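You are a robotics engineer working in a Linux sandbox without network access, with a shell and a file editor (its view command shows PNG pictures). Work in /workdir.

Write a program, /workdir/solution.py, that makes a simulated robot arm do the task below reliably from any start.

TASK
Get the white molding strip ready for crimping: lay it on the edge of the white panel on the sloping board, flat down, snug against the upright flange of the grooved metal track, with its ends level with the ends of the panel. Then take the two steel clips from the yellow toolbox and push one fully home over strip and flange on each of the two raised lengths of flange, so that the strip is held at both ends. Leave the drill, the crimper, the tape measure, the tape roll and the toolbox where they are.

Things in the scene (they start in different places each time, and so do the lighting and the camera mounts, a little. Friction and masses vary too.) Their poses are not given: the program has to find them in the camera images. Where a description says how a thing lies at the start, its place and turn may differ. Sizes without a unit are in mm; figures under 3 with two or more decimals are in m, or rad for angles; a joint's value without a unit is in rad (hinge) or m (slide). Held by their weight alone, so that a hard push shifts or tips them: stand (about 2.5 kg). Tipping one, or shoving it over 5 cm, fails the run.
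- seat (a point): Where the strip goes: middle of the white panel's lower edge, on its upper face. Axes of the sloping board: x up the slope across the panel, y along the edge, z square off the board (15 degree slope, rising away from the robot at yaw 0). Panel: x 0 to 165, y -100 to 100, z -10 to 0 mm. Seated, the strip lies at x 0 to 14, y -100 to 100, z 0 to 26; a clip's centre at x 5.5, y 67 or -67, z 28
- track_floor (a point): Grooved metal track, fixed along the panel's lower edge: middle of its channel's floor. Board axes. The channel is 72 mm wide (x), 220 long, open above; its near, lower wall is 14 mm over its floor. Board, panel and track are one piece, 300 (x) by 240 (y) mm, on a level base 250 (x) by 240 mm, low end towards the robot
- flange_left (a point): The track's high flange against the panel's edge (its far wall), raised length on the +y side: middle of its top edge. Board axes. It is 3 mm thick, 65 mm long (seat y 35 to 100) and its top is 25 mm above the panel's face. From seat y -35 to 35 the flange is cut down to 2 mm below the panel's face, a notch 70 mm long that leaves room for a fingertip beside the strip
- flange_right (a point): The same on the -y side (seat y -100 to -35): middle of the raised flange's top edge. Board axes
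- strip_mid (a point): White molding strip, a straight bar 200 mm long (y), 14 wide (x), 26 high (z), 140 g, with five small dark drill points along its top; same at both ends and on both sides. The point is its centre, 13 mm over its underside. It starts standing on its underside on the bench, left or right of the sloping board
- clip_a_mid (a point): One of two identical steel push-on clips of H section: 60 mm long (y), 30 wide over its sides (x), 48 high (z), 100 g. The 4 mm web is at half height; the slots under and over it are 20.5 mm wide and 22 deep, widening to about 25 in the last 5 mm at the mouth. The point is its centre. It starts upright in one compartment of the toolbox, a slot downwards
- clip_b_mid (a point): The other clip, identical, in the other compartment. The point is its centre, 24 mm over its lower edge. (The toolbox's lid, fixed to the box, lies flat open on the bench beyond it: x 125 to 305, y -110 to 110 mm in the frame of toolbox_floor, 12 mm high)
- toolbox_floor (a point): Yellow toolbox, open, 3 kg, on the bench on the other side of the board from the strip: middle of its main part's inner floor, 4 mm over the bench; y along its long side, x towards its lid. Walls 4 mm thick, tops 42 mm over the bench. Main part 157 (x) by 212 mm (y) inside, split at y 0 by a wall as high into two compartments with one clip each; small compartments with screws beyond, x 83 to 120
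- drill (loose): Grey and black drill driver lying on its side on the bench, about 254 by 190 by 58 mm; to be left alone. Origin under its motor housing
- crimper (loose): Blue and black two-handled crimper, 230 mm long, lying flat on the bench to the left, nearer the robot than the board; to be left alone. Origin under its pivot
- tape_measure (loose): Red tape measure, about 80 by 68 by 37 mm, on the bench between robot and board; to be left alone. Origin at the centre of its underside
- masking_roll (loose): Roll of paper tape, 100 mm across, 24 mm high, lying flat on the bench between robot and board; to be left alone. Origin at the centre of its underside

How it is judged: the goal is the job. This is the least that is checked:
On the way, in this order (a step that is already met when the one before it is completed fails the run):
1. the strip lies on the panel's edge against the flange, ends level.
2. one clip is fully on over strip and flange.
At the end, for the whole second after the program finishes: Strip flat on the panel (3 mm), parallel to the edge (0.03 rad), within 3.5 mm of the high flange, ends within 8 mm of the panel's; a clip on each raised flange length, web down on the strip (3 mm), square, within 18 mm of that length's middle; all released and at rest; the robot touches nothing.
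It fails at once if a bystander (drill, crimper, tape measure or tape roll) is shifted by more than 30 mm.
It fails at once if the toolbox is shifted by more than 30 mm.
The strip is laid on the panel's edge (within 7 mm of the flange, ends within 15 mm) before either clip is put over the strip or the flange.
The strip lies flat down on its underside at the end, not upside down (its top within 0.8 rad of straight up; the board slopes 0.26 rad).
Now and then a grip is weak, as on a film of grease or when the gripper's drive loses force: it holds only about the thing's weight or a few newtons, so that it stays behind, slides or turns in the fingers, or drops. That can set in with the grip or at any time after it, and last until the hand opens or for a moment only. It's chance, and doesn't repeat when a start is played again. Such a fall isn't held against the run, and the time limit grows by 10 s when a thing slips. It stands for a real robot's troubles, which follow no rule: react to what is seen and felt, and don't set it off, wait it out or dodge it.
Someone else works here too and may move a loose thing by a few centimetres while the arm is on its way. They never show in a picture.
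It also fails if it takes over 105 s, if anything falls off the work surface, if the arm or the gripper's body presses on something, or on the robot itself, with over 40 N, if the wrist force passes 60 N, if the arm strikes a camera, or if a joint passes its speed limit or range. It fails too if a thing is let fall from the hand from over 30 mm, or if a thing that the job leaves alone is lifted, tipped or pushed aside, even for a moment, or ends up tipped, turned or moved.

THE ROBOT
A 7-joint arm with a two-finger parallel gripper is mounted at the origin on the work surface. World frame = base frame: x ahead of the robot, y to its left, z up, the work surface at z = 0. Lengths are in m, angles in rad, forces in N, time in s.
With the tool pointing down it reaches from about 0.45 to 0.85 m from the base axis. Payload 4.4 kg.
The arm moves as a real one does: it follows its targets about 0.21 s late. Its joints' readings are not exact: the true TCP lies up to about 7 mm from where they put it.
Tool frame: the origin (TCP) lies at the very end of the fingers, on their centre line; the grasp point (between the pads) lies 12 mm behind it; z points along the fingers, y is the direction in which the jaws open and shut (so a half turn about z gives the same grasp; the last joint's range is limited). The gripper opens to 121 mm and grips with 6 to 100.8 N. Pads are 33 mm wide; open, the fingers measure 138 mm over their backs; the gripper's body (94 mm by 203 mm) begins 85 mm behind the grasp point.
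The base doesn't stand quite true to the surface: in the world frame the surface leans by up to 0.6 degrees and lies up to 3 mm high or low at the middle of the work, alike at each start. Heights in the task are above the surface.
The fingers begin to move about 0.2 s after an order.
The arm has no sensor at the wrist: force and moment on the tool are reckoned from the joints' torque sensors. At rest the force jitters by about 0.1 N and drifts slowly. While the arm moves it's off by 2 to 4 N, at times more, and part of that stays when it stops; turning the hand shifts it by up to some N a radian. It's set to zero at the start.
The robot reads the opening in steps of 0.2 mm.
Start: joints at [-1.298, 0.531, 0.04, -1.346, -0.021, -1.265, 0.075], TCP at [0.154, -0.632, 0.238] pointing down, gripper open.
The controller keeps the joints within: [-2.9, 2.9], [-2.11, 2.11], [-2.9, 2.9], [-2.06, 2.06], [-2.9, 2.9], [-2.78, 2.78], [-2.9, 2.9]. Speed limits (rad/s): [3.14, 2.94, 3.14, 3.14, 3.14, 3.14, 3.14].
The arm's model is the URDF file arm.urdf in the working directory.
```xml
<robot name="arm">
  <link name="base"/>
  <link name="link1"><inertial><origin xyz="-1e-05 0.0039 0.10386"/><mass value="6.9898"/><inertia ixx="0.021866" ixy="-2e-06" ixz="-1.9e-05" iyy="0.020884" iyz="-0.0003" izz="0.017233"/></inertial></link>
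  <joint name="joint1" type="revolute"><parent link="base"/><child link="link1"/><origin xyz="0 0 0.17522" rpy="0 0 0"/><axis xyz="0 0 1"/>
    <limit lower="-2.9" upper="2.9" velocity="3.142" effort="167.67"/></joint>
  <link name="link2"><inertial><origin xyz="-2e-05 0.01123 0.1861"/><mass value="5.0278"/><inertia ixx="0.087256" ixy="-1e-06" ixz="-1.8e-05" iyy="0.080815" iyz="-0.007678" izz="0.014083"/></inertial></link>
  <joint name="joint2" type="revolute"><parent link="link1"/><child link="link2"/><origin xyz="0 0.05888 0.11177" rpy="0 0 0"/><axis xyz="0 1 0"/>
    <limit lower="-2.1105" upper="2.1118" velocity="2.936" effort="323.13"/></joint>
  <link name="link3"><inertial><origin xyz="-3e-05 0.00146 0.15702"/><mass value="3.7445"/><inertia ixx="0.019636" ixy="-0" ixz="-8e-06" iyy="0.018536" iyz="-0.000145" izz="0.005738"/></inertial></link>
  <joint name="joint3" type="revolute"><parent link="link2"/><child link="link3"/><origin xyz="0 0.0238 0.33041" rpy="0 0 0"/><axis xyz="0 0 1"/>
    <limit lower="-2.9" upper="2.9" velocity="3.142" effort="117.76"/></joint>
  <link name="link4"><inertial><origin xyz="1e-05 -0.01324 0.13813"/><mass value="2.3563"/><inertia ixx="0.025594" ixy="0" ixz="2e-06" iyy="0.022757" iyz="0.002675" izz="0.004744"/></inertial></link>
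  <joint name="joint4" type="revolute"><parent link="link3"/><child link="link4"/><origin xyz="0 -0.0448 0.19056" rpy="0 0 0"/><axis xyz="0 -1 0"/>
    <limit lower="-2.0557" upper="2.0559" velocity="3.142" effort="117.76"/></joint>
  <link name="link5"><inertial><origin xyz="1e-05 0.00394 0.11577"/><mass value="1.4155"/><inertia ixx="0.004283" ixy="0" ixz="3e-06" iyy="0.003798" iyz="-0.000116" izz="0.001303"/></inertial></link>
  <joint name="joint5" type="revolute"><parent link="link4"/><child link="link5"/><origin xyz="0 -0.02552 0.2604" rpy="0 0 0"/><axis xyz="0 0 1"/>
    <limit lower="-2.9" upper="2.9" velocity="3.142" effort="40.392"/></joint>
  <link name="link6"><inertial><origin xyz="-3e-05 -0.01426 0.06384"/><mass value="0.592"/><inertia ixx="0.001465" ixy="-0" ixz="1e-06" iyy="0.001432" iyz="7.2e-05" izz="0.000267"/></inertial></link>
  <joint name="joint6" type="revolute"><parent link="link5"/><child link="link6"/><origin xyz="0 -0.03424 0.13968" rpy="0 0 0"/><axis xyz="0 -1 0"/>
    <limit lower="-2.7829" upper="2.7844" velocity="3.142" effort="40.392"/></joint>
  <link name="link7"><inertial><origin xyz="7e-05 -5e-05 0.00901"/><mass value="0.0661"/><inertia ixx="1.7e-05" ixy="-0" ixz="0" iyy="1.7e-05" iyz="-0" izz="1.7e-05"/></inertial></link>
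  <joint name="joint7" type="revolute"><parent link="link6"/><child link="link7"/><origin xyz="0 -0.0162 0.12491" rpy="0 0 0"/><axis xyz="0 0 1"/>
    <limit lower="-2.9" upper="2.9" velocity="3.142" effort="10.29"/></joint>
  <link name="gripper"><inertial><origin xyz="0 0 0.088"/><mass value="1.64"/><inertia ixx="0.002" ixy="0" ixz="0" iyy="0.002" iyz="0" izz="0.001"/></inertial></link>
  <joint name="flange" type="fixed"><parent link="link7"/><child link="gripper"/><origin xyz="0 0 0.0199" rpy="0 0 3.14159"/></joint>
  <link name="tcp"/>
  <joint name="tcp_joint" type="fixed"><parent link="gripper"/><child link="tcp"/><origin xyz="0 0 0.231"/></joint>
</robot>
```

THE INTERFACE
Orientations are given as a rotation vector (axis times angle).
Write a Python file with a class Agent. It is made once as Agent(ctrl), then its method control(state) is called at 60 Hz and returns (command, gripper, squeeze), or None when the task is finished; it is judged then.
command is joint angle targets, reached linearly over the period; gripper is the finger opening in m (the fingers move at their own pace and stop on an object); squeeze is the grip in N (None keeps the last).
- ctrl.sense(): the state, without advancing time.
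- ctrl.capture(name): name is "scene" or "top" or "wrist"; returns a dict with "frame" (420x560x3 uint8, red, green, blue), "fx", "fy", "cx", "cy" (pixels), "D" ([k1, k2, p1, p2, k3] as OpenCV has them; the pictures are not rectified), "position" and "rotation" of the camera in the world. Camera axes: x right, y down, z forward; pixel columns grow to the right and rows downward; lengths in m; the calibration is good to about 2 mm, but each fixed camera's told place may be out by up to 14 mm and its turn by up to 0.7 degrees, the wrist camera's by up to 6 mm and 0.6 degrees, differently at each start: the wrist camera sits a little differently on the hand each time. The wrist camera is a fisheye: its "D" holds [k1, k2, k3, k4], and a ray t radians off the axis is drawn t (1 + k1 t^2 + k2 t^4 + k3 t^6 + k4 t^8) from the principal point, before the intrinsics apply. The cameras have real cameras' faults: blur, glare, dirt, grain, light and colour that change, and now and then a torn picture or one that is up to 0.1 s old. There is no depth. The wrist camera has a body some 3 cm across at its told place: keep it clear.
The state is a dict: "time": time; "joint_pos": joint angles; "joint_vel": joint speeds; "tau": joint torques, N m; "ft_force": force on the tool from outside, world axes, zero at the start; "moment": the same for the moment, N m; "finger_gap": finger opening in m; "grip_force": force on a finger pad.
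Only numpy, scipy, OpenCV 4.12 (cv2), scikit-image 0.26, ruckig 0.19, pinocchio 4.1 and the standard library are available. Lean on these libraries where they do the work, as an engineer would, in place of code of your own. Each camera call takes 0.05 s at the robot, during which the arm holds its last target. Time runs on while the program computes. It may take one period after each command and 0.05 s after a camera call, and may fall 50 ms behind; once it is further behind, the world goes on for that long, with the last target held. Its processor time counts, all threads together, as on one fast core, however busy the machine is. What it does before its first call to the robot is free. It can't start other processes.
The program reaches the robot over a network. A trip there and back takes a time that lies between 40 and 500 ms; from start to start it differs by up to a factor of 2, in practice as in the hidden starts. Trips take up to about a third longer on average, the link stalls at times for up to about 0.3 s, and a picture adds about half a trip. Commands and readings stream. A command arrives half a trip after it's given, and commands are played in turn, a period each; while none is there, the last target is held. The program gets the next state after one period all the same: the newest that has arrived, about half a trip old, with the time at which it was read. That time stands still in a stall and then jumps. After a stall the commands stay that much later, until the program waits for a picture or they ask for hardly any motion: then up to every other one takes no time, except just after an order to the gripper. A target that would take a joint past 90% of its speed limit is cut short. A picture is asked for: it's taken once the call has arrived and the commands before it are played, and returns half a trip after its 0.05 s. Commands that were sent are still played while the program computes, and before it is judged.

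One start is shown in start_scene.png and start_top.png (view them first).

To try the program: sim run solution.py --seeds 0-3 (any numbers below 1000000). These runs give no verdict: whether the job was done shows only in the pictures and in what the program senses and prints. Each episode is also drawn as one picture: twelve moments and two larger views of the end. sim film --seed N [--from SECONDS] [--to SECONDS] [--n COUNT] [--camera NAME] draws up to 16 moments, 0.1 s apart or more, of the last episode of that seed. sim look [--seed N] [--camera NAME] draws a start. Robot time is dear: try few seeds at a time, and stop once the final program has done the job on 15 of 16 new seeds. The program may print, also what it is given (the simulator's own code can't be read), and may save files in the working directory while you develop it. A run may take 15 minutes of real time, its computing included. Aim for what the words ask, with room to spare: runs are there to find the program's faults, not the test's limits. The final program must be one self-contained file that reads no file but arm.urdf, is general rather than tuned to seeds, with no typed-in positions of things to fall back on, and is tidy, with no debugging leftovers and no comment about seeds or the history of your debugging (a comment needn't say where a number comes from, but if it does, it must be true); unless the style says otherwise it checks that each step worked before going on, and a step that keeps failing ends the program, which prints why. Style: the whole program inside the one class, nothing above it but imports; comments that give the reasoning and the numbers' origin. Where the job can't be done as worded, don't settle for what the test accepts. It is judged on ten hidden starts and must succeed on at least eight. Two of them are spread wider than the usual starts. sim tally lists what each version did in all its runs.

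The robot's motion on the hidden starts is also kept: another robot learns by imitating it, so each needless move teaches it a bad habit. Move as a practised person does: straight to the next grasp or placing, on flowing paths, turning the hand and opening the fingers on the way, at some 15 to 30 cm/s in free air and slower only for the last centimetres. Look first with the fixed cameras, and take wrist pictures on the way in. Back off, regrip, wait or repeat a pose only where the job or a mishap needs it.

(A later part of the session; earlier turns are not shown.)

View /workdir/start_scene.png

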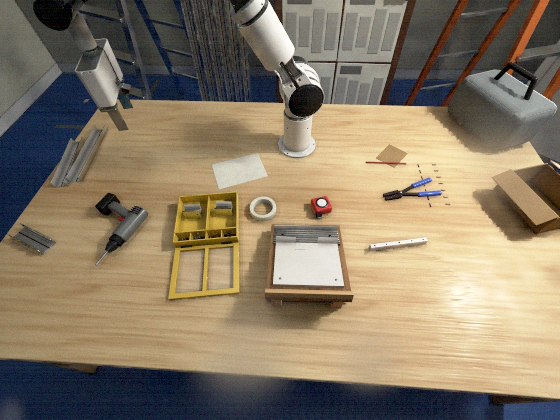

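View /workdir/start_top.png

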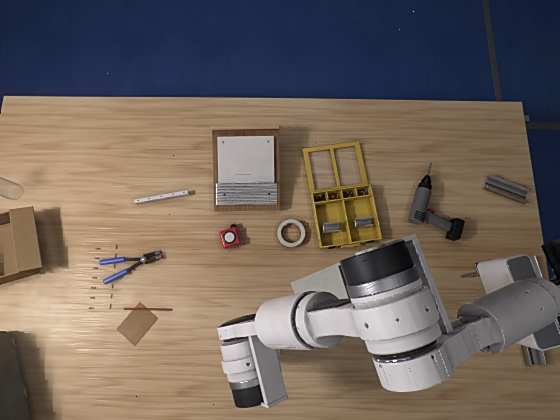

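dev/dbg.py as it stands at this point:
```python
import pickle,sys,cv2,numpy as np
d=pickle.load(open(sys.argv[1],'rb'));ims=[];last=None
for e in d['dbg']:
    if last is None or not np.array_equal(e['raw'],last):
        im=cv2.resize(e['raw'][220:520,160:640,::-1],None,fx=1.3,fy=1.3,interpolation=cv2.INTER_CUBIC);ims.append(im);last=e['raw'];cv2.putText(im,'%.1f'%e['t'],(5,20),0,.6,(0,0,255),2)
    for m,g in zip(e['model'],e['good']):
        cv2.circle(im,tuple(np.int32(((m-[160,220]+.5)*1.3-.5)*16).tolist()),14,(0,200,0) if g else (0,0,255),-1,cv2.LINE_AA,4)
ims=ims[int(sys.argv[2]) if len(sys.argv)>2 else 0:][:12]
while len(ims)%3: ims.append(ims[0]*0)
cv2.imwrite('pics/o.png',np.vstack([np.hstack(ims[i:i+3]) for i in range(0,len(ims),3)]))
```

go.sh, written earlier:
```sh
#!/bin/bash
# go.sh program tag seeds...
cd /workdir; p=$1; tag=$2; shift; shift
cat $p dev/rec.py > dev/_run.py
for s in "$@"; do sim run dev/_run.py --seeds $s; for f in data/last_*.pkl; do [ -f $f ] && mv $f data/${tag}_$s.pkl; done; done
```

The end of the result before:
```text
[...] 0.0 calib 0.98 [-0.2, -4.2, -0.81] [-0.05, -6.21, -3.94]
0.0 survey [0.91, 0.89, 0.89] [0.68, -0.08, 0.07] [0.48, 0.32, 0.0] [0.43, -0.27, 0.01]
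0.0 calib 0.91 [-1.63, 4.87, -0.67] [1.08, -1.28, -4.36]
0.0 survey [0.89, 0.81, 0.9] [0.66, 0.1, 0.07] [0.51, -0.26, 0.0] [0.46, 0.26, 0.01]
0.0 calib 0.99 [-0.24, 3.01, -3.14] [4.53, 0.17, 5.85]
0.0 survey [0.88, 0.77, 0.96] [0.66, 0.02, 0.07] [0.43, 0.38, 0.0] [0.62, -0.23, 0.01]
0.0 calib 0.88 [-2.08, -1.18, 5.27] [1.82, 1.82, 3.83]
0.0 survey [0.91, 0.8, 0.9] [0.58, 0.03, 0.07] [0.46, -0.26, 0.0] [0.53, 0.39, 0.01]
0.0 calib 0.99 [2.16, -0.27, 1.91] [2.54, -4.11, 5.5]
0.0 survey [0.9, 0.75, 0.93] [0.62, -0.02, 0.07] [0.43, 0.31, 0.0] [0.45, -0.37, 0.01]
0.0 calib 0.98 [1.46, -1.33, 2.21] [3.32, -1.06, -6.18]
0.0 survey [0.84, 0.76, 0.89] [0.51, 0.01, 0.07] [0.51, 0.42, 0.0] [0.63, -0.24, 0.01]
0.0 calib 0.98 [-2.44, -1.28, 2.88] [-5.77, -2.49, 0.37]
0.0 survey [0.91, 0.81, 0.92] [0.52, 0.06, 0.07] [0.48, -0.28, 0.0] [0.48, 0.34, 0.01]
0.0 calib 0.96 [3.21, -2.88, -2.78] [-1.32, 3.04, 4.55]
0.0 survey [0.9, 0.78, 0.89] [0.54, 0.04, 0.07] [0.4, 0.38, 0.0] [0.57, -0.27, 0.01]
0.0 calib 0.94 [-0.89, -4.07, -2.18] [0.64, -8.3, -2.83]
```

```bash
cd /workdir; dev/go.sh solution.py a 0; python dev/dbg.py data/a_0.pkl; cp $(ls -t pics/film* | head -1) pics/last.png
```

View /workdir/pics/o.png

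View /workdir/pics/last.png

```text
seed 0: ran (42.51 s, 0.42 s of it while the program computed)
  peaks (forces smoothed over 0.04 s; joint_speed as a share of its limit): {'wrist_N': 19.38, 'joint_speed': 0.22}
  printed:
    0.0 survey [0.9, 0.75, 0.9] [0.64, -0.08, 0.07] [0.55, -0.42, 0.0] [0.46, 0.45, 0.01]
    0.0 calib 0.99 [-1.89, -3.26, 1.85] [3.14, 2.18, 6.51]
    6.2 strip 0.74 1.0 [5.65, -9.16, -4.84]
    8.0 grasp 13.9 10.0 [-2.9, -14.14, 1.67]
    11.3 board 0.98 [1.25, -4.84, -1.57] [-0.88, -0.28, 2.39] 65.81
    16.1 feel 1.73 2.64
    16.5 board 0.98 [0.59, -0.1, 0.5] [-1.53, 6.41, 1.69] 66.44
    16.5 seated 1.0 [-0.35, 0.22, -0.15] [-0.0, -0.0, -3.98]
    19.4 box 0.32 0.8 [-0.4, -8.11, 0.16] 4.16
    19.4 clip 0.89 0.33 [1.97, 53.08, 24.03]
    21.1 grasp 30.1 8.64 [-8.19, -12.22, 1.03]
    23.2 board 0.98 [-0.28, -0.41, 1.0] [-1.59, 6.71, -1.86] 67.34
    23.2 seated 1.0 [-0.41, 0.24, -0.1] [-0.06, -0.0, -2.26]
    27.3 feel 8.47
    31.3 box 0.62 0.79 [0.36, 0.73, -0.41] 3.75
    31.3 clip 0.9 0.52 [-16.46, -47.91, 24.03]
    33.3 grasp 30.1 9.97 [-3.83, -13.37, 0.43]
    35.8 board 0.98 [0.1, -0.02, 0.38] [1.16, 1.92, -0.5] 67.73
    35.8 seated 1.0 [-0.58, 0.26, -0.1] [-0.06, -0.0, -1.66]
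    38.8 feel 4.59
seed 0 drawn, picture: /workdir/pics/film_19_0.png
1 run
```

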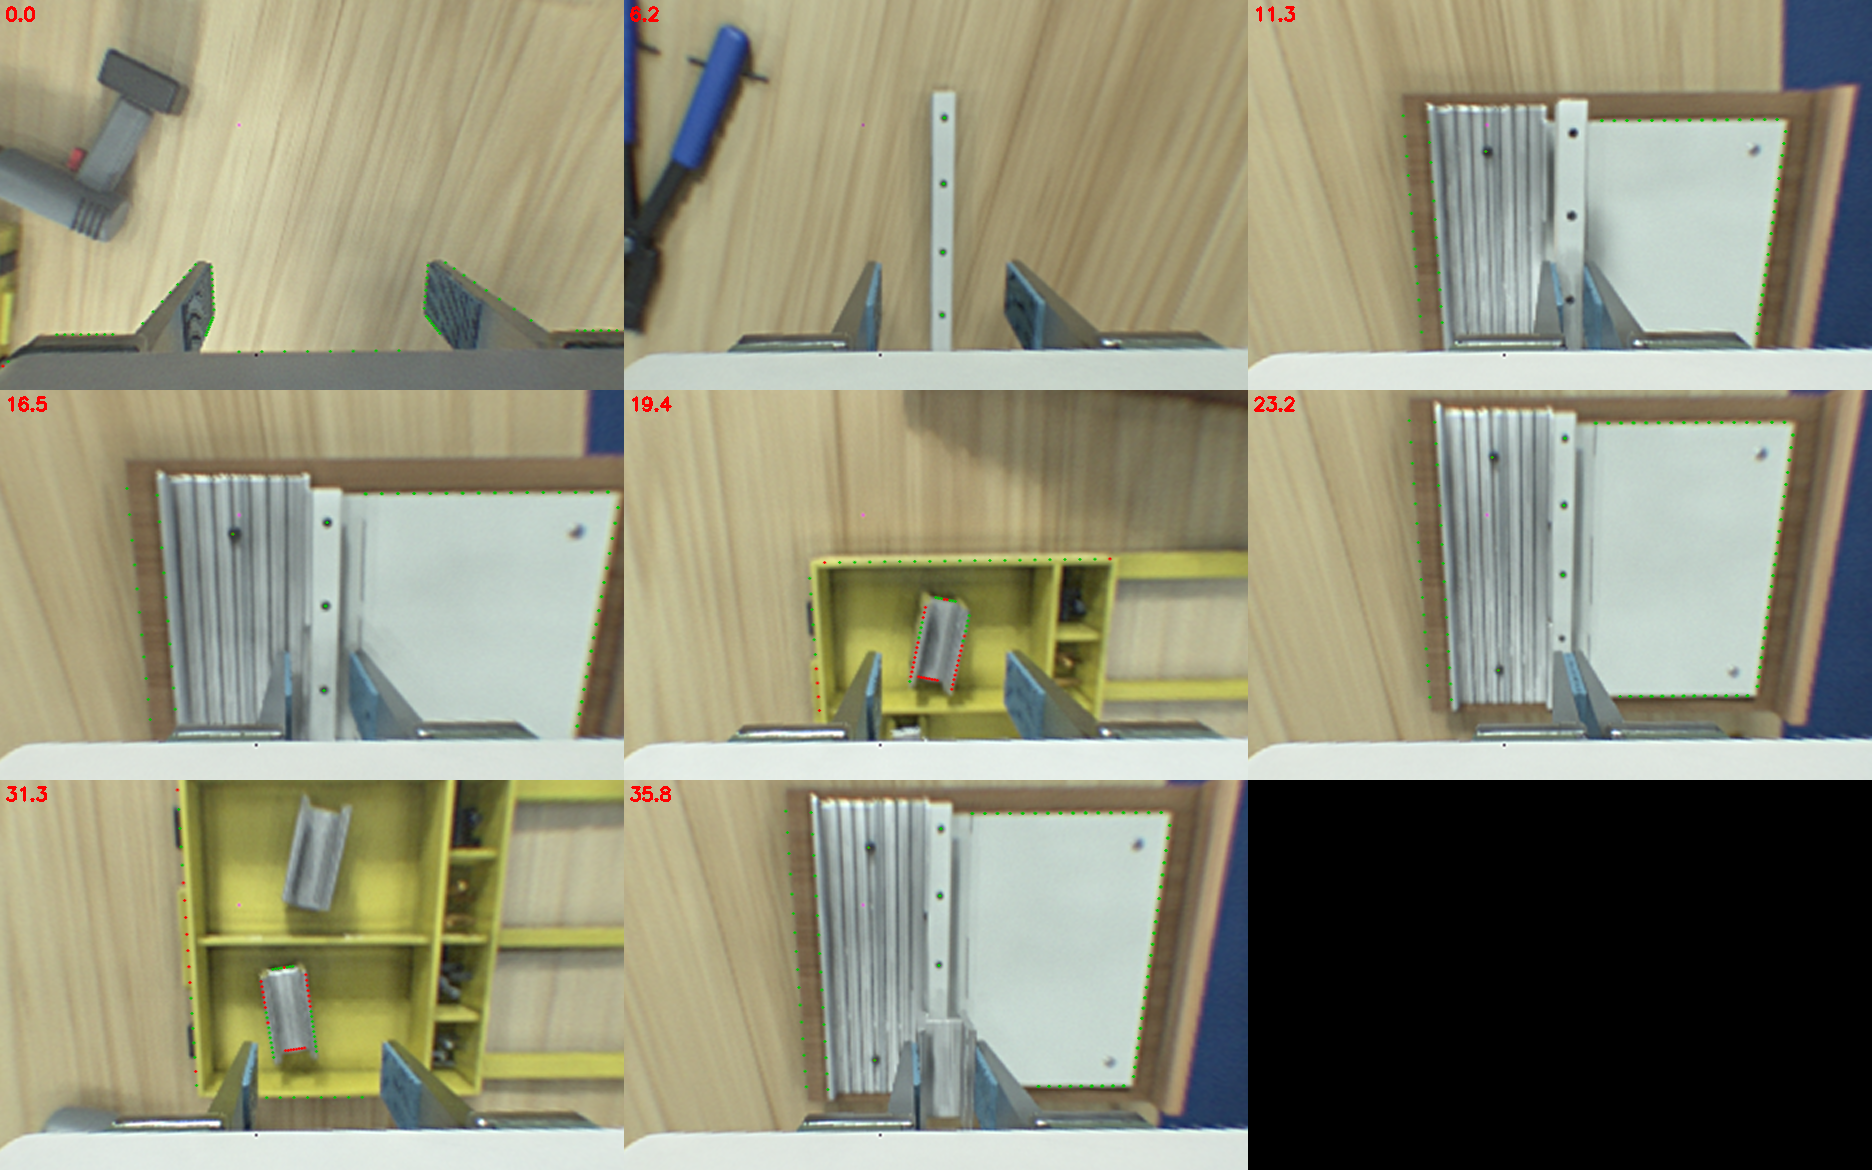

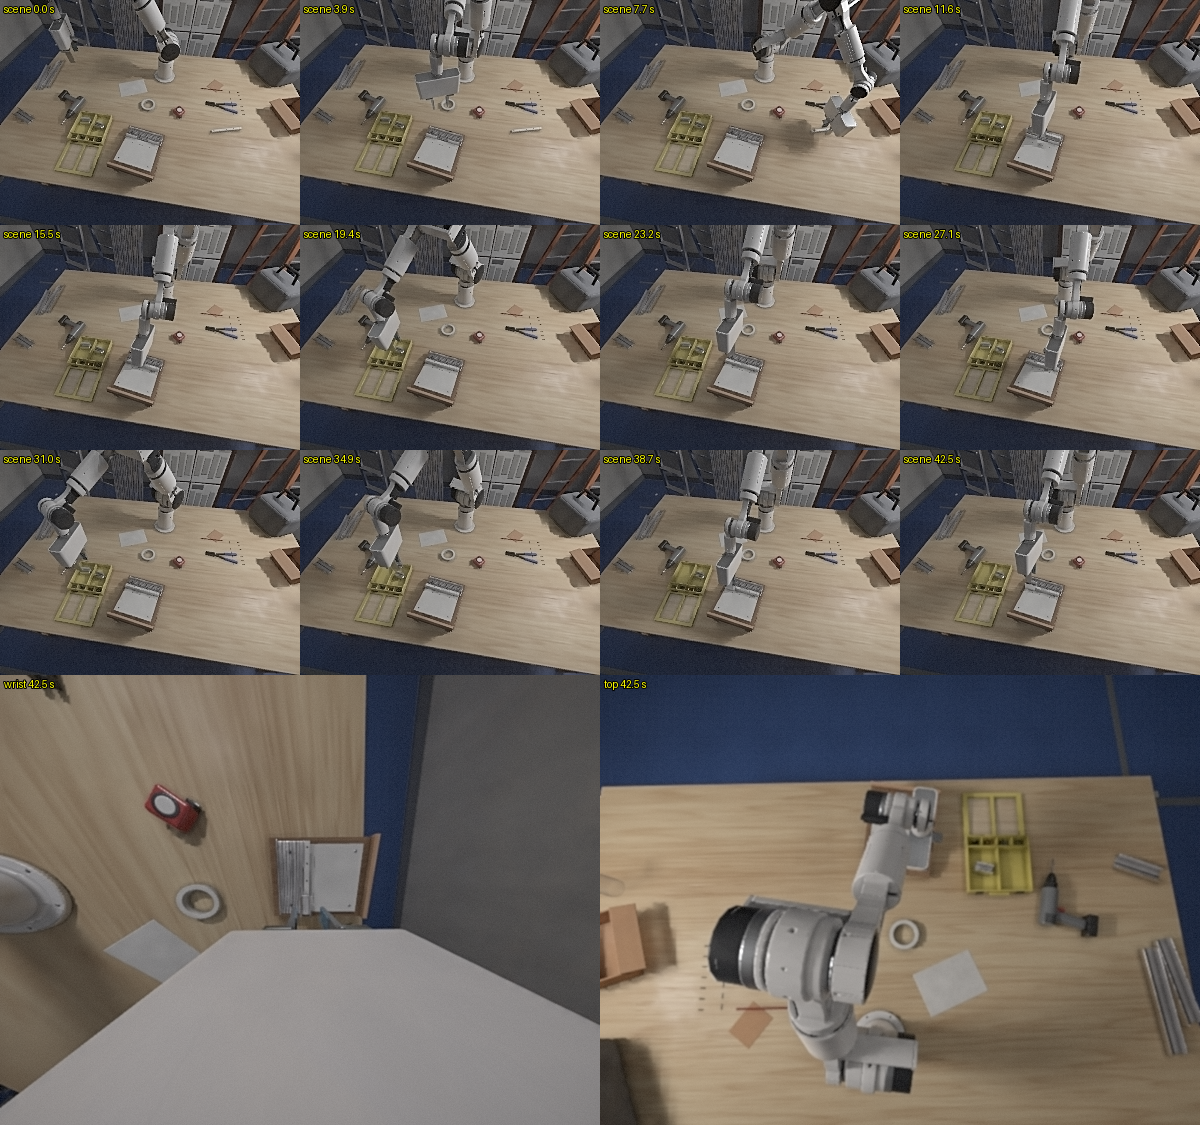

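```bash
cd /workdir; cat > dev/tr.py <<'E'
import pickle,sys
exec(open('solution.py').read())
a=Agent(None);d=pickle.load(open(sys.argv[1],'rb'));t0,t1,k=float(sys.argv[2]),float(sys.argv[3]),int(sys.argv[4])
np.set_printoptions(suppress=True,linewidth=200)
for st,r,c in d['log'][:-1:k]:
    if t0<=st['time']<=t1:
        A=a.fk(r[0]);H=a.fk(st['joint_pos'])
        print('%.2f'%st['time'],(H[:3,3]*1000).round(1),'cmd-h(tool)',((A-H)[:3,3]@H[:3,:3]*1000).round(1),'F',(st['ft_force']@H[:3,:3]).round(1),'M',(st['moment']@H[:3,:3]).round(2),'gap %.1f/%.0f grip %.1f'%(st['finger_gap']*1000,r[1]*1000,st['grip_force']))
E
python dev/tr.py data/a_0.pkl 18.8 23 5;echo; python dev/tr.py data/a_0.pkl 13.2 17 5; echo; python dev/tr.py data/a_0.pkl 37 40 5
```

```text
18.82 [ 570.6 -315.9  158.9] cmd-h(tool) [-69.4 -17.1  65.6] F [-12.1  -5.7  -0.6] M [ 1.08 -2.04 -0.67] gap 70.0/70 grip 0.0
18.91 [ 566.5 -335.8  152. ] cmd-h(tool) [-49.3 -13.5  63. ] F [-15.5  -3.2  -0.5] M [ 0.62 -2.59 -0.73] gap 70.0/70 grip 0.0
18.98 [ 562.6 -352.1  142. ] cmd-h(tool) [-32.9  -9.5  54. ] F [-14.   -5.2   1.3] M [ 0.86 -2.27 -0.68] gap 70.0/70 grip 0.0
19.05 [ 559.2 -363.8  131.3] cmd-h(tool) [-21.2  -5.9  43.3] F [-14.5  -3.4   1.9] M [ 0.53 -2.35 -0.65] gap 70.0/70 grip 0.0
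19.15 [ 555.9 -375.1  114.5] cmd-h(tool) [-9.9 -2.4 26.5] F [-15.4  -4.2   1.8] M [ 0.67 -2.51 -0.74] gap 70.0/70 grip 0.0
19.25 [ 554.7 -380.1  100.7] cmd-h(tool) [-5.  -1.2 12.7] F [-13.5  -3.6   1.7] M [ 0.58 -2.25 -0.65] gap 70.0/70 grip 0.0
19.32 [ 554.6 -382.1   94.8] cmd-h(tool) [-3.  -1.2  6.8] F [-14.7  -6.1   1.7] M [ 1.02 -2.48 -0.77] gap 70.0/70 grip 0.0
19.71 [ 554.  -384.6   89.2] cmd-h(tool) [-0.4 -0.7  1.4] F [-12.6  -4.4  -1.3] M [ 0.79 -2.09 -0.65] gap 70.0/55 grip 0.0
19.77 [ 553.9 -384.7   88.9] cmd-h(tool) [-0.  -0.5  3.6] F [-12.6  -4.6  -0.8] M [ 0.8  -2.11 -0.64] gap 70.0/55 grip 0.0
19.88 [ 553.6 -384.9   88.5] cmd-h(tool) [ 0.9 -0.  10.2] F [-12.9  -5.4   0.4] M [ 0.89 -2.15 -0.67] gap 70.0/55 grip 0.0
19.96 [ 553.5 -385.    88.2] cmd-h(tool) [ 1.9  0.3 19.5] F [-12.7  -5.1  -0.4] M [ 0.89 -2.12 -0.66] gap 70.0/55 grip 0.0
20.04 [ 553.3 -385.4   87.7] cmd-h(tool) [ 3.4  0.7 28.9] F [-11.2  -5.3  -0.8] M [ 0.93 -1.88 -0.61] gap 68.1/55 grip 0.0
20.13 [ 552.9 -386.1   85.8] cmd-h(tool) [ 5.2  1.3 37. ] F [-12.8  -5.4  -0.5] M [ 0.89 -2.13 -0.64] gap 57.9/55 grip 0.0
20.21 [ 553.1 -385.9   81.8] cmd-h(tool) [ 6.   1.2 42.4] F [-14.4  -6.    0.3] M [ 0.97 -2.44 -0.75] gap 55.6/55 grip 0.0
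20.30 [ 553.4 -384.7   73.7] cmd-h(tool) [ 5.5  1.  41. ] F [-12.5  -4.8  -1.6] M [ 0.86 -2.08 -0.65] gap 55.1/55 grip 0.0
20.38 [ 553.6 -383.4   65.4] cmd-h(tool) [ 4.4  0.9 35. ] F [-14.1  -3.7   1.4] M [ 0.55 -2.37 -0.71] gap 55.1/55 grip 0.0
20.43 [ 553.8 -382.4   58.6] cmd-h(tool) [ 3.5  0.8 28.5] F [-14.2  -2.9   1.3] M [ 0.44 -2.4  -0.69] gap 55.1/55 grip 0.0
20.54 [ 554.  -380.9   46.3] cmd-h(tool) [ 2.   0.7 16.1] F [-12.5  -3.6   1.8] M [ 0.55 -2.12 -0.63] gap 55.1/0 grip 0.0
20.61 [ 554.  -380.    39.7] cmd-h(tool) [1.1 0.8 9.6] F [-13.7  -3.5   2.4] M [ 0.54 -2.34 -0.69] gap 55.1/0 grip 0.0
20.70 [ 554.1 -379.2   33.8] cmd-h(tool) [0.3 0.8 3.6] F [-12.8  -3.8   1.1] M [ 0.63 -2.18 -0.64] gap 54.9/0 grip 0.0
20.79 [ 554.5 -379.    31.5] cmd-h(tool) [0.  0.5 1.4] F [-13.3  -4.1  -0.2] M [ 0.73 -2.21 -0.67] gap 54.9/0 grip 0.0
20.88 [ 555.  -379.2   31.1] cmd-h(tool) [0.1 0.  0.9] F [-14.4  -4.4   0.3] M [ 0.77 -2.39 -0.73] gap 54.7/0 grip 0.0
20.96 [ 555.1 -379.3   31. ] cmd-h(tool) [ 0.2 -0.2  0.8] F [-13.9  -4.2   1. ] M [ 0.69 -2.35 -0.7 ] gap 45.9/0 grip 0.0
21.03 [ 555.2 -379.4   30.9] cmd-h(tool) [ 0.3 -0.3  0.8] F [-13.5  -4.3   1.1] M [ 0.69 -2.29 -0.7 ] gap 34.5/0 grip 0.0
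21.12 [ 555.2 -379.4   30.8] cmd-h(tool) [ 0.3 -0.3  0.4] F [-13.9  -4.5  -1.9] M [ 0.69 -2.31 -0.72] gap 30.1/0 grip 9.9
21.22 [ 555.1 -379.3   30.8] cmd-h(tool) [ 0.2 -0.2 -2.2] F [-13.7  -4.3  -3.7] M [ 0.78 -2.27 -0.73] gap 30.1/0 grip 9.9
21.30 [ 555.2 -379.4   30.6] cmd-h(tool) [ 0.2 -0.2 -9.8] F [-13.2  -5.5  -0.4] M [ 0.89 -2.26 -0.68] gap 29.9/0 grip 10.0
21.37 [ 555.2 -379.2   30.4] cmd-h(tool) [  0.1  -0.2 -23. ] F [-13.3  -4.6  -1.7] M [ 0.78 -2.24 -0.67] gap 29.9/0 grip 10.0
21.44 [ 555.2 -379.3   30.3] cmd-h(tool) [  0.1  -0.2 -40. ] F [-13.   -4.3  -1.3] M [ 0.72 -2.17 -0.65] gap 29.9/0 grip 10.0
21.54 [ 554.1 -378.6   31.3] cmd-h(tool) [  0.3   0.8 -57.3] F [-13.5  -3.2   3.5] M [ 0.46 -2.27 -0.67] gap 29.9/0 grip 10.0
21.60 [ 553.4 -378.1   34.4] cmd-h(tool) [  3.5   1.5 -72.6] F [-14.1  -3.3   3.6] M [ 0.49 -2.38 -0.7 ] gap 29.9/0 grip 10.0
21.68 [ 553.5 -378.1   43.5] cmd-h(tool) [ 12.1   1.5 -81.6] F [-14.6  -3.6   2.4] M [ 0.61 -2.5  -0.73] gap 29.9/0 grip 10.0
21.77 [ 554.3 -378.7   59.2] cmd-h(tool) [ 26.6   0.8 -82. ] F [-13.3  -3.2   2.2] M [ 0.47 -2.24 -0.64] gap 12.3/0 grip 0.0
21.88 [ 555.3 -378.8   79.4] cmd-h(tool) [ 45.8   0.3 -73.2] F [-15.2  -4.    0.4] M [ 0.66 -2.54 -0.76] gap 1.6/0 grip 0.0
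21.95 [ 555.7 -377.8   93.7] cmd-h(tool) [ 67.5   0.4 -64.8] F [-14.6  -4.6   3.5] M [ 0.63 -2.42 -0.69] gap 0.5/0 grip 0.0
22.04 [ 556.4 -372.9  110.8] cmd-h(tool) [ 85.8   1.3 -49.3] F [-14.7  -3.4   1.4] M [ 0.54 -2.4  -0.65] gap 0.5/0 grip 0.0
22.10 [ 558.5 -367.2  122.3] cmd-h(tool) [103.1   1.2 -38. ] F [-16.3  -3.7   0.5] M [ 0.62 -2.67 -0.76] gap 0.5/0 grip 0.0
22.15 [ 560.8 -360.3  131.6] cmd-h(tool) [119.2   1.1 -28.6] F [-14.2  -3.3  -0.4] M [ 0.58 -2.3  -0.65] gap 0.5/0 grip 0.0
22.15 [ 560.8 -360.3  131.6] cmd-h(tool) [142.6   1.4 -28.7] F [-14.2  -3.3  -0.4] M [ 0.58 -2.3  -0.65] gap 0.5/0 grip 0.0
22.37 [ 573.4 -311.8  156.8] cmd-h(tool) [115.9   1.8  -3. ] F [-11.   -4.2   0.9] M [ 0.78 -1.98 -0.64] gap 0.5/0 grip 0.0
22.46 [ 577.8 -293.1  160.6] cmd-h(tool) [119.5   2.8   1.1] F [-11.7  -3.9  -0.4] M [ 0.79 -2.15 -0.72] gap 0.5/0 grip 0.0
22.53 [ 579.8 -285.   161.1] cmd-h(tool) [131.2   3.3   2.7] F [-15.4  -4.   -0.2] M [ 0.86 -2.56 -0.77] gap 0.5/0 grip 0.0
22.62 [ 582.  -273.   159.5] cmd-h(tool) [134.    3.8   5.1] F [-15.   -3.5   3. ] M [ 0.66 -2.42 -0.66] gap 0.5/0 grip 0.0
22.70 [ 585.3 -257.7  158.8] cmd-h(tool) [127.8   3.7   9.8] F [-14.8  -2.1   2.8] M [ 0.44 -2.49 -0.68] gap 0.5/0 grip 0.0
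22.77 [ 590.  -239.4  158.9] cmd-h(tool) [112.9   2.9  13.4] F [-14.6  -2.3   2.2] M [ 0.54 -2.45 -0.68] gap 0.5/0 grip 0.0
22.87 [ 596.3 -215.2  159.4] cmd-h(tool) [88.6  1.5 14.5] F [-12.3  -4.3   0.7] M [ 1.02 -2.1  -0.65] gap 0.5/0 grip 0.0
22.97 [ 602.9 -188.8  159.4] cmd-h(tool) [61.4  0.2 14.3] F [-16.3  -3.6  -0.5] M [ 0.93 -2.75 -0.81] gap 0.5/0 grip 0.0

13.24 [645.4 -83.   79.1] cmd-h(tool) [-0.  -1.3  0.3] F [-15.1  -3.9   1.6] M [ 1.11 -2.55 -0.76] gap 13.9/0 grip 10.0
13.31 [645.2 -83.   79. ] cmd-h(tool) [-0.  -1.3  0.2] F [-15.9  -4.5   1.7] M [ 1.19 -2.68 -0.79] gap 13.9/0 grip 10.0
13.39 [645.  -83.   78.8] cmd-h(tool) [ 0.  -1.3  0.1] F [-15.3  -5.1   0.8] M [ 1.37 -2.57 -0.78] gap 13.9/0 grip 10.0
13.47 [644.7 -82.9  78.6] cmd-h(tool) [-0.  -1.3 -0.1] F [-14.4  -6.7   1. ] M [ 1.62 -2.43 -0.76] gap 13.9/0 grip 10.0
13.57 [644.4 -82.9  78.3] cmd-h(tool) [ 0.1 -1.1 -0.3] F [-14.3  -5.6   1.1] M [ 1.43 -2.4  -0.73] gap 13.9/0 grip 10.0
13.64 [644.2 -83.   78.2] cmd-h(tool) [ 0.1 -1.1 -0.3] F [-15.7  -5.1   2. ] M [ 1.31 -2.65 -0.78] gap 13.9/0 grip 10.0
13.73 [644.  -82.9  78. ] cmd-h(tool) [ 0.1 -1.2 -0.5] F [-14.7  -3.6   2. ] M [ 1.   -2.5  -0.77] gap 13.9/0 grip 10.0
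13.83 [643.9 -82.9  78. ] cmd-h(tool) [ 0.1 -1.3 -0.5] F [-14.7  -3.5   2.3] M [ 0.89 -2.48 -0.81] gap 13.9/0 grip 10.0
13.91 [643.9 -82.9  78.1] cmd-h(tool) [ 0.1 -1.6 -0.3] F [-13.7  -3.3   1.3] M [ 0.89 -2.28 -0.78] gap 13.9/0 grip 10.0
13.99 [643.9 -82.9  78.3] cmd-h(tool) [ 0.1 -1.9 -0.1] F [-13.7  -3.5   1. ] M [ 0.92 -2.3  -0.76] gap 13.9/0 grip 10.0
14.07 [643.9 -82.7  78.5] cmd-h(tool) [-0.1 -2.1  0. ] F [-13.5  -2.5   2.2] M [ 0.66 -2.31 -0.75] gap 13.9/0 grip 10.0
14.16 [643.8 -82.7  78.6] cmd-h(tool) [-0.1 -2.4  0.1] F [-13.3  -1.4   2.2] M [ 0.45 -2.24 -0.73] gap 13.9/0 grip 10.0
14.22 [643.8 -82.6  78.6] cmd-h(tool) [-0.2 -2.6  0.2] F [-13.2  -0.8   1.9] M [ 0.27 -2.22 -0.71] gap 13.9/0 grip 10.0
14.32 [643.8 -82.6  78.7] cmd-h(tool) [-0.2 -2.9  0.3] F [-13.7   0.2   2.5] M [ 0.03 -2.33 -0.73] gap 13.9/0 grip 10.0
14.42 [643.8 -82.6  78.8] cmd-h(tool) [-0.2 -3.1  0.3] F [-14.1   1.2   2.3] M [-0.15 -2.41 -0.73] gap 13.9/0 grip 10.0
14.46 [643.8 -82.6  78.8] cmd-h(tool) [-0.2 -3.3  0.4] F [-14.6   1.3   2.8] M [-0.22 -2.48 -0.76] gap 13.9/0 grip 10.0
14.56 [643.8 -82.6  78.9] cmd-h(tool) [-0.2 -3.3  0.4] F [-14.9   1.5   2.6] M [-0.28 -2.52 -0.77] gap 13.9/0 grip 10.0
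14.66 [643.8 -82.6  78.9] cmd-h(tool) [-0.2 -3.2  0.5] F [-14.7   2.3   3.7] M [-0.5  -2.52 -0.74] gap 13.9/0 grip 10.0
14.73 [643.7 -82.6  79. ] cmd-h(tool) [-0.2 -2.2  0.5] F [-14.5   2.5   3.8] M [-0.54 -2.49 -0.73] gap 13.9/0 grip 10.0
14.81 [643.7 -82.5  79. ] cmd-h(tool) [-0.2 -0.6  0.6] F [-14.5   3.3   3.6] M [-0.66 -2.5  -0.73] gap 13.9/0 grip 10.0
14.90 [643.7 -82.5  79. ] cmd-h(tool) [-0.2 -0.2  0.6] F [-14.7   3.    3.2] M [-0.6  -2.5  -0.74] gap 13.9/0 grip 10.0
15.00 [643.7 -82.5  79. ] cmd-h(tool) [-0.3 -0.1  1. ] F [-14.8   2.7   3.4] M [-0.58 -2.51 -0.75] gap 13.9/0 grip 10.0
15.07 [643.7 -82.5  79.1] cmd-h(tool) [-0.3 -0.1  1.5] F [-14.9   1.1   3.4] M [-0.18 -2.53 -0.78] gap 13.9/0 grip 10.0
15.13 [643.6 -82.5  79.3] cmd-h(tool) [-0.2 -0.2  2.1] F [-14.6  -1.2   2.2] M [ 0.36 -2.44 -0.8 ] gap 13.9/0 grip 10.0
15.25 [643.7 -82.6  79.1] cmd-h(tool) [-0.2 -0.1  2.4] F [-14.9  -1.1   0.2] M [ 0.41 -2.51 -0.82] gap 13.9/0 grip 10.0
15.32 [643.7 -82.6  78.8] cmd-h(tool) [-0.2 -0.1  2.4] F [-14.6  -0.9   0.5] M [ 0.35 -2.46 -0.81] gap 13.9/0 grip 10.0
15.41 [643.9 -82.6  78.2] cmd-h(tool) [-0.2 -0.1  2.3] F [-15.1  -1.7   1.9] M [ 0.41 -2.54 -0.84] gap 13.9/0 grip 10.0
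15.47 [644.  -82.6  77.8] cmd-h(tool) [-0.2 -0.1  2.3] F [-14.9  -1.8   1.1] M [ 0.38 -2.53 -0.86] gap 13.9/0 grip 10.0
15.53 [644.  -82.7  77.5] cmd-h(tool) [-0.1 -0.1  2.4] F [-15.2  -1.    1.5] M [ 0.19 -2.57 -0.83] gap 13.9/0 grip 10.0
15.66 [644.2 -82.8  76.9] cmd-h(tool) [-0.1 -0.1  2.2] F [-13.6   1.9   2.5] M [-0.4  -2.31 -0.75] gap 13.9/0 grip 10.0
15.74 [644.3 -82.8  76.4] cmd-h(tool) [-0.  -0.1  2.1] F [-13.    2.    1.4] M [-0.33 -2.17 -0.71] gap 13.9/0 grip 10.0
15.82 [644.4 -82.9  76. ] cmd-h(tool) [ 0.  -0.1  2.1] F [-13.5  -0.3   1.1] M [ 0.03 -2.25 -0.77] gap 13.9/0 grip 10.0
15.89 [644.4 -82.9  75.9] cmd-h(tool) [ 0.1 -0.1  2. ] F [-12.2  -2.7 -11.3] M [ 0.67 -1.84 -0.78] gap 13.9/0 grip 10.0
15.99 [644.4 -83.   75.8] cmd-h(tool) [ 0.1 -0.1  0.8] F [-11.8  -3.3 -14.2] M [ 0.8  -1.77 -0.78] gap 13.9/0 grip 10.0
16.07 [644.5 -82.9  75.8] cmd-h(tool) [ 0.  -0.1  0.1] F [-11.4  -4.1 -17.3] M [ 0.98 -1.73 -0.81] gap 13.9/0 grip 10.0
16.14 [644.5 -83.   75.6] cmd-h(tool) [ 0.1 -0.1 -0.1] F [-12.   -4.7 -17.1] M [ 1.14 -1.92 -0.82] gap 13.9/34 grip 10.0
16.23 [644.6 -83.   75.5] cmd-h(tool) [ 0.1 -0.1 -0.2] F [-12.1  -3.9 -16.3] M [ 0.94 -1.94 -0.82] gap 13.9/34 grip 10.0
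16.32 [644.5 -83.   75.5] cmd-h(tool) [ 0.1 -0.1 -0.2] F [-12.1  -4.2 -16.2] M [ 0.97 -1.93 -0.82] gap 13.9/34 grip 10.0
16.40 [644.5 -83.   75.5] cmd-h(tool) [ 0.1 -0.1 -0.2] F [-12.6  -3.9 -10.9] M [ 0.91 -2.03 -0.83] gap 13.9/34 grip 10.0
16.49 [644.4 -83.   75.4] cmd-h(tool) [ 0.2  0.1 -0.3] F [-13.6  -5.2   1.6] M [ 1.24 -2.27 -0.69] gap 14.6/34 grip 0.0
16.88 [643.6 -82.9  75. ] cmd-h(tool) [ 0.1  1.  -0.7] F [-12.8  -4.3   1.1] M [ 1.12 -2.16 -0.64] gap 34.0/70 grip 0.0
17.00 [643.6 -82.9  75. ] cmd-h(tool) [ 0.2  0.9 -3.3] F [-13.   -4.3   1.1] M [ 1.11 -2.2  -0.64] gap 34.0/70 grip 0.0

37.03 [ 617.6 -146.6  132.5] cmd-h(tool) [-0.1  0.1 16.4] F [-14.5  -3.8   3.6] M [ 0.97 -2.44 -0.71] gap 30.1/0 grip 10.0
37.11 [ 618.3 -146.7  129.7] cmd-h(tool) [-0.   0.1 16.8] F [-14.5  -3.7  -0.7] M [ 1.15 -2.38 -0.7 ] gap 30.1/0 grip 10.0
37.22 [ 619.3 -146.8  125.5] cmd-h(tool) [-0.2  0.  15.8] F [-15.5  -4.3   0.2] M [ 1.21 -2.59 -0.78] gap 30.1/0 grip 10.0
37.28 [ 620.  -146.9  123. ] cmd-h(tool) [-0.3  0.  16.5] F [-14.5  -4.7   2. ] M [ 1.19 -2.46 -0.74] gap 30.1/0 grip 10.0
37.38 [ 620.9 -147.   119.4] cmd-h(tool) [-0.2  0.  16.1] F [-14.5  -2.5   1.3] M [ 0.89 -2.44 -0.7 ] gap 30.1/0 grip 10.0
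37.46 [ 621.7 -147.2  116.2] cmd-h(tool) [-0.3  0.  14.3] F [-14.8  -2.9   0.3] M [ 0.99 -2.46 -0.7 ] gap 30.1/0 grip 10.0
37.53 [ 622.4 -147.2  113.3] cmd-h(tool) [-0.3 -0.  11.7] F [-13.1  -3.7   1.8] M [ 1.04 -2.19 -0.65] gap 30.1/0 grip 10.0
37.63 [ 623.3 -147.5  109.5] cmd-h(tool) [-0.2  0.   8.4] F [-15.2  -4.8   2.6] M [ 1.2  -2.57 -0.78] gap 30.1/0 grip 10.0
37.71 [ 624.  -147.6  106.6] cmd-h(tool) [-0.3  0.   6.1] F [-13.1  -5.    1.3] M [ 1.27 -2.24 -0.68] gap 30.1/0 grip 10.0
37.79 [ 624.4 -147.7  104.2] cmd-h(tool) [-0.2  0.2  4.3] F [-13.6  -4.5   2.1] M [ 1.16 -2.31 -0.71] gap 30.1/0 grip 10.0
37.84 [ 624.6 -147.9  103.3] cmd-h(tool) [-0.1  0.3  4.1] F [-13.4  -3.9   2.1] M [ 1.1  -2.24 -0.65] gap 30.1/0 grip 10.0
37.96 [ 625.2 -148.   102.2] cmd-h(tool) [-0.   0.   3.5] F [-13.1  -4.8   2.8] M [ 1.21 -2.2  -0.64] gap 30.1/0 grip 10.0
38.04 [ 625.4 -148.1  101.5] cmd-h(tool) [-0.  -0.1  3.5] F [-12.6  -5.1   0.9] M [ 1.31 -2.11 -0.66] gap 30.1/0 grip 10.0
38.10 [ 625.6 -148.1  101.1] cmd-h(tool) [-0.  -0.1  3.7] F [-13.8  -4.5   1.8] M [ 1.18 -2.32 -0.7 ] gap 30.1/0 grip 10.0
38.21 [ 625.7 -148.1  100.2] cmd-h(tool) [-0.  -0.1  3.5] F [-15.9  -2.4   1.9] M [ 0.81 -2.68 -0.76] gap 30.1/0 grip 10.0
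38.29 [ 625.9 -148.1   99.5] cmd-h(tool) [-0.1 -0.1  3.4] F [-14.2  -2.6   2.6] M [ 0.82 -2.43 -0.7 ] gap 30.1/0 grip 10.0
38.38 [ 626.1 -148.2   98.8] cmd-h(tool) [-0.  -0.1  3.3] F [-14.1  -2.2   1.4] M [ 0.8  -2.34 -0.69] gap 30.1/0 grip 10.0
38.44 [ 626.2 -148.2   98.2] cmd-h(tool) [-0.  -0.   3.4] F [-14.6  -2.5   1.8] M [ 0.83 -2.46 -0.71] gap 30.1/0 grip 10.0
38.52 [ 626.4 -148.3   97.8] cmd-h(tool) [ 0.  -0.2  3.4] F [-11.5  -4.2 -11.6] M [ 1.11 -1.77 -0.69] gap 29.9/0 grip 10.0
38.62 [ 626.5 -148.3   97.8] cmd-h(tool) [ 0.1 -0.3  2.2] F [-12.4  -6.2 -14.5] M [ 1.54 -1.95 -0.75] gap 29.9/0 grip 10.0
38.69 [ 626.6 -148.4   97.6] cmd-h(tool) [ 0.1 -0.4  0.4] F [-10.9  -7.  -17.9] M [ 1.76 -1.7  -0.69] gap 29.9/0 grip 10.0
38.77 [ 626.8 -148.5   97.2] cmd-h(tool) [ 0.2 -0.4 -0.5] F [-12.6  -7.1 -17.8] M [ 1.8  -1.98 -0.73] gap 29.9/0 grip 10.0
38.81 [ 626.8 -148.5   97. ] cmd-h(tool) [ 0.2 -0.4 -0.7] F [-12.7  -7.1 -17.6] M [ 1.79 -2.03 -0.75] gap 29.9/50 grip 10.0
38.95 [ 627.  -148.6   96.7] cmd-h(tool) [ 0.2 -0.5 -1.1] F [-11.9  -6.3 -16.3] M [ 1.66 -1.89 -0.71] gap 29.9/50 grip 9.9
39.04 [ 627.  -148.5   96.8] cmd-h(tool) [ 0.2 -0.5 -1. ] F [-13.   -5.1  -4.8] M [ 1.35 -2.2  -0.68] gap 29.9/50 grip 9.9
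39.12 [ 627.  -148.6   96.8] cmd-h(tool) [ 0.2 -0.5 -1. ] F [-12.6  -4.9  -1.8] M [ 1.29 -2.13 -0.63] gap 29.9/50 grip 9.9
39.21 [ 626.8 -148.5   96.8] cmd-h(tool) [ 0.1 -0.4 -0.9] F [-13.1  -4.2   1.6] M [ 1.14 -2.2  -0.67] gap 29.9/50 grip 9.9
39.30 [ 626.5 -148.2   96.9] cmd-h(tool) [-0.  -0.  -0.8] F [-14.1  -4.    0.7] M [ 1.04 -2.41 -0.71] gap 32.6/50 grip 0.0
39.72 [ 626.3 -148.2   97.5] cmd-h(tool) [-0.   0.  -0.9] F [-12.6  -3.8  -0.1] M [ 1.03 -2.11 -0.62] gap 50.0/50 grip 0.0
39.78 [ 626.3 -148.2   97.5] cmd-h(tool) [-0.1  0.  -5.2] F [-12.6  -3.8  -0.2] M [ 1.06 -2.1  -0.62] gap 50.0/50 grip 0.0
39.89 [ 626.3 -148.2   97.6] cmd-h(tool) [ -0.1   0.  -14.8] F [-12.3  -3.8  -0.4] M [ 1.06 -2.05 -0.62] gap 50.0/50 grip 0.0
39.98 [ 626.2 -148.2   97.6] cmd-h(tool) [ -0.1   0.1 -28.4] F [-12.7  -3.6   0.5] M [ 1.02 -2.12 -0.63] gap 50.0/50 grip 0.0
```

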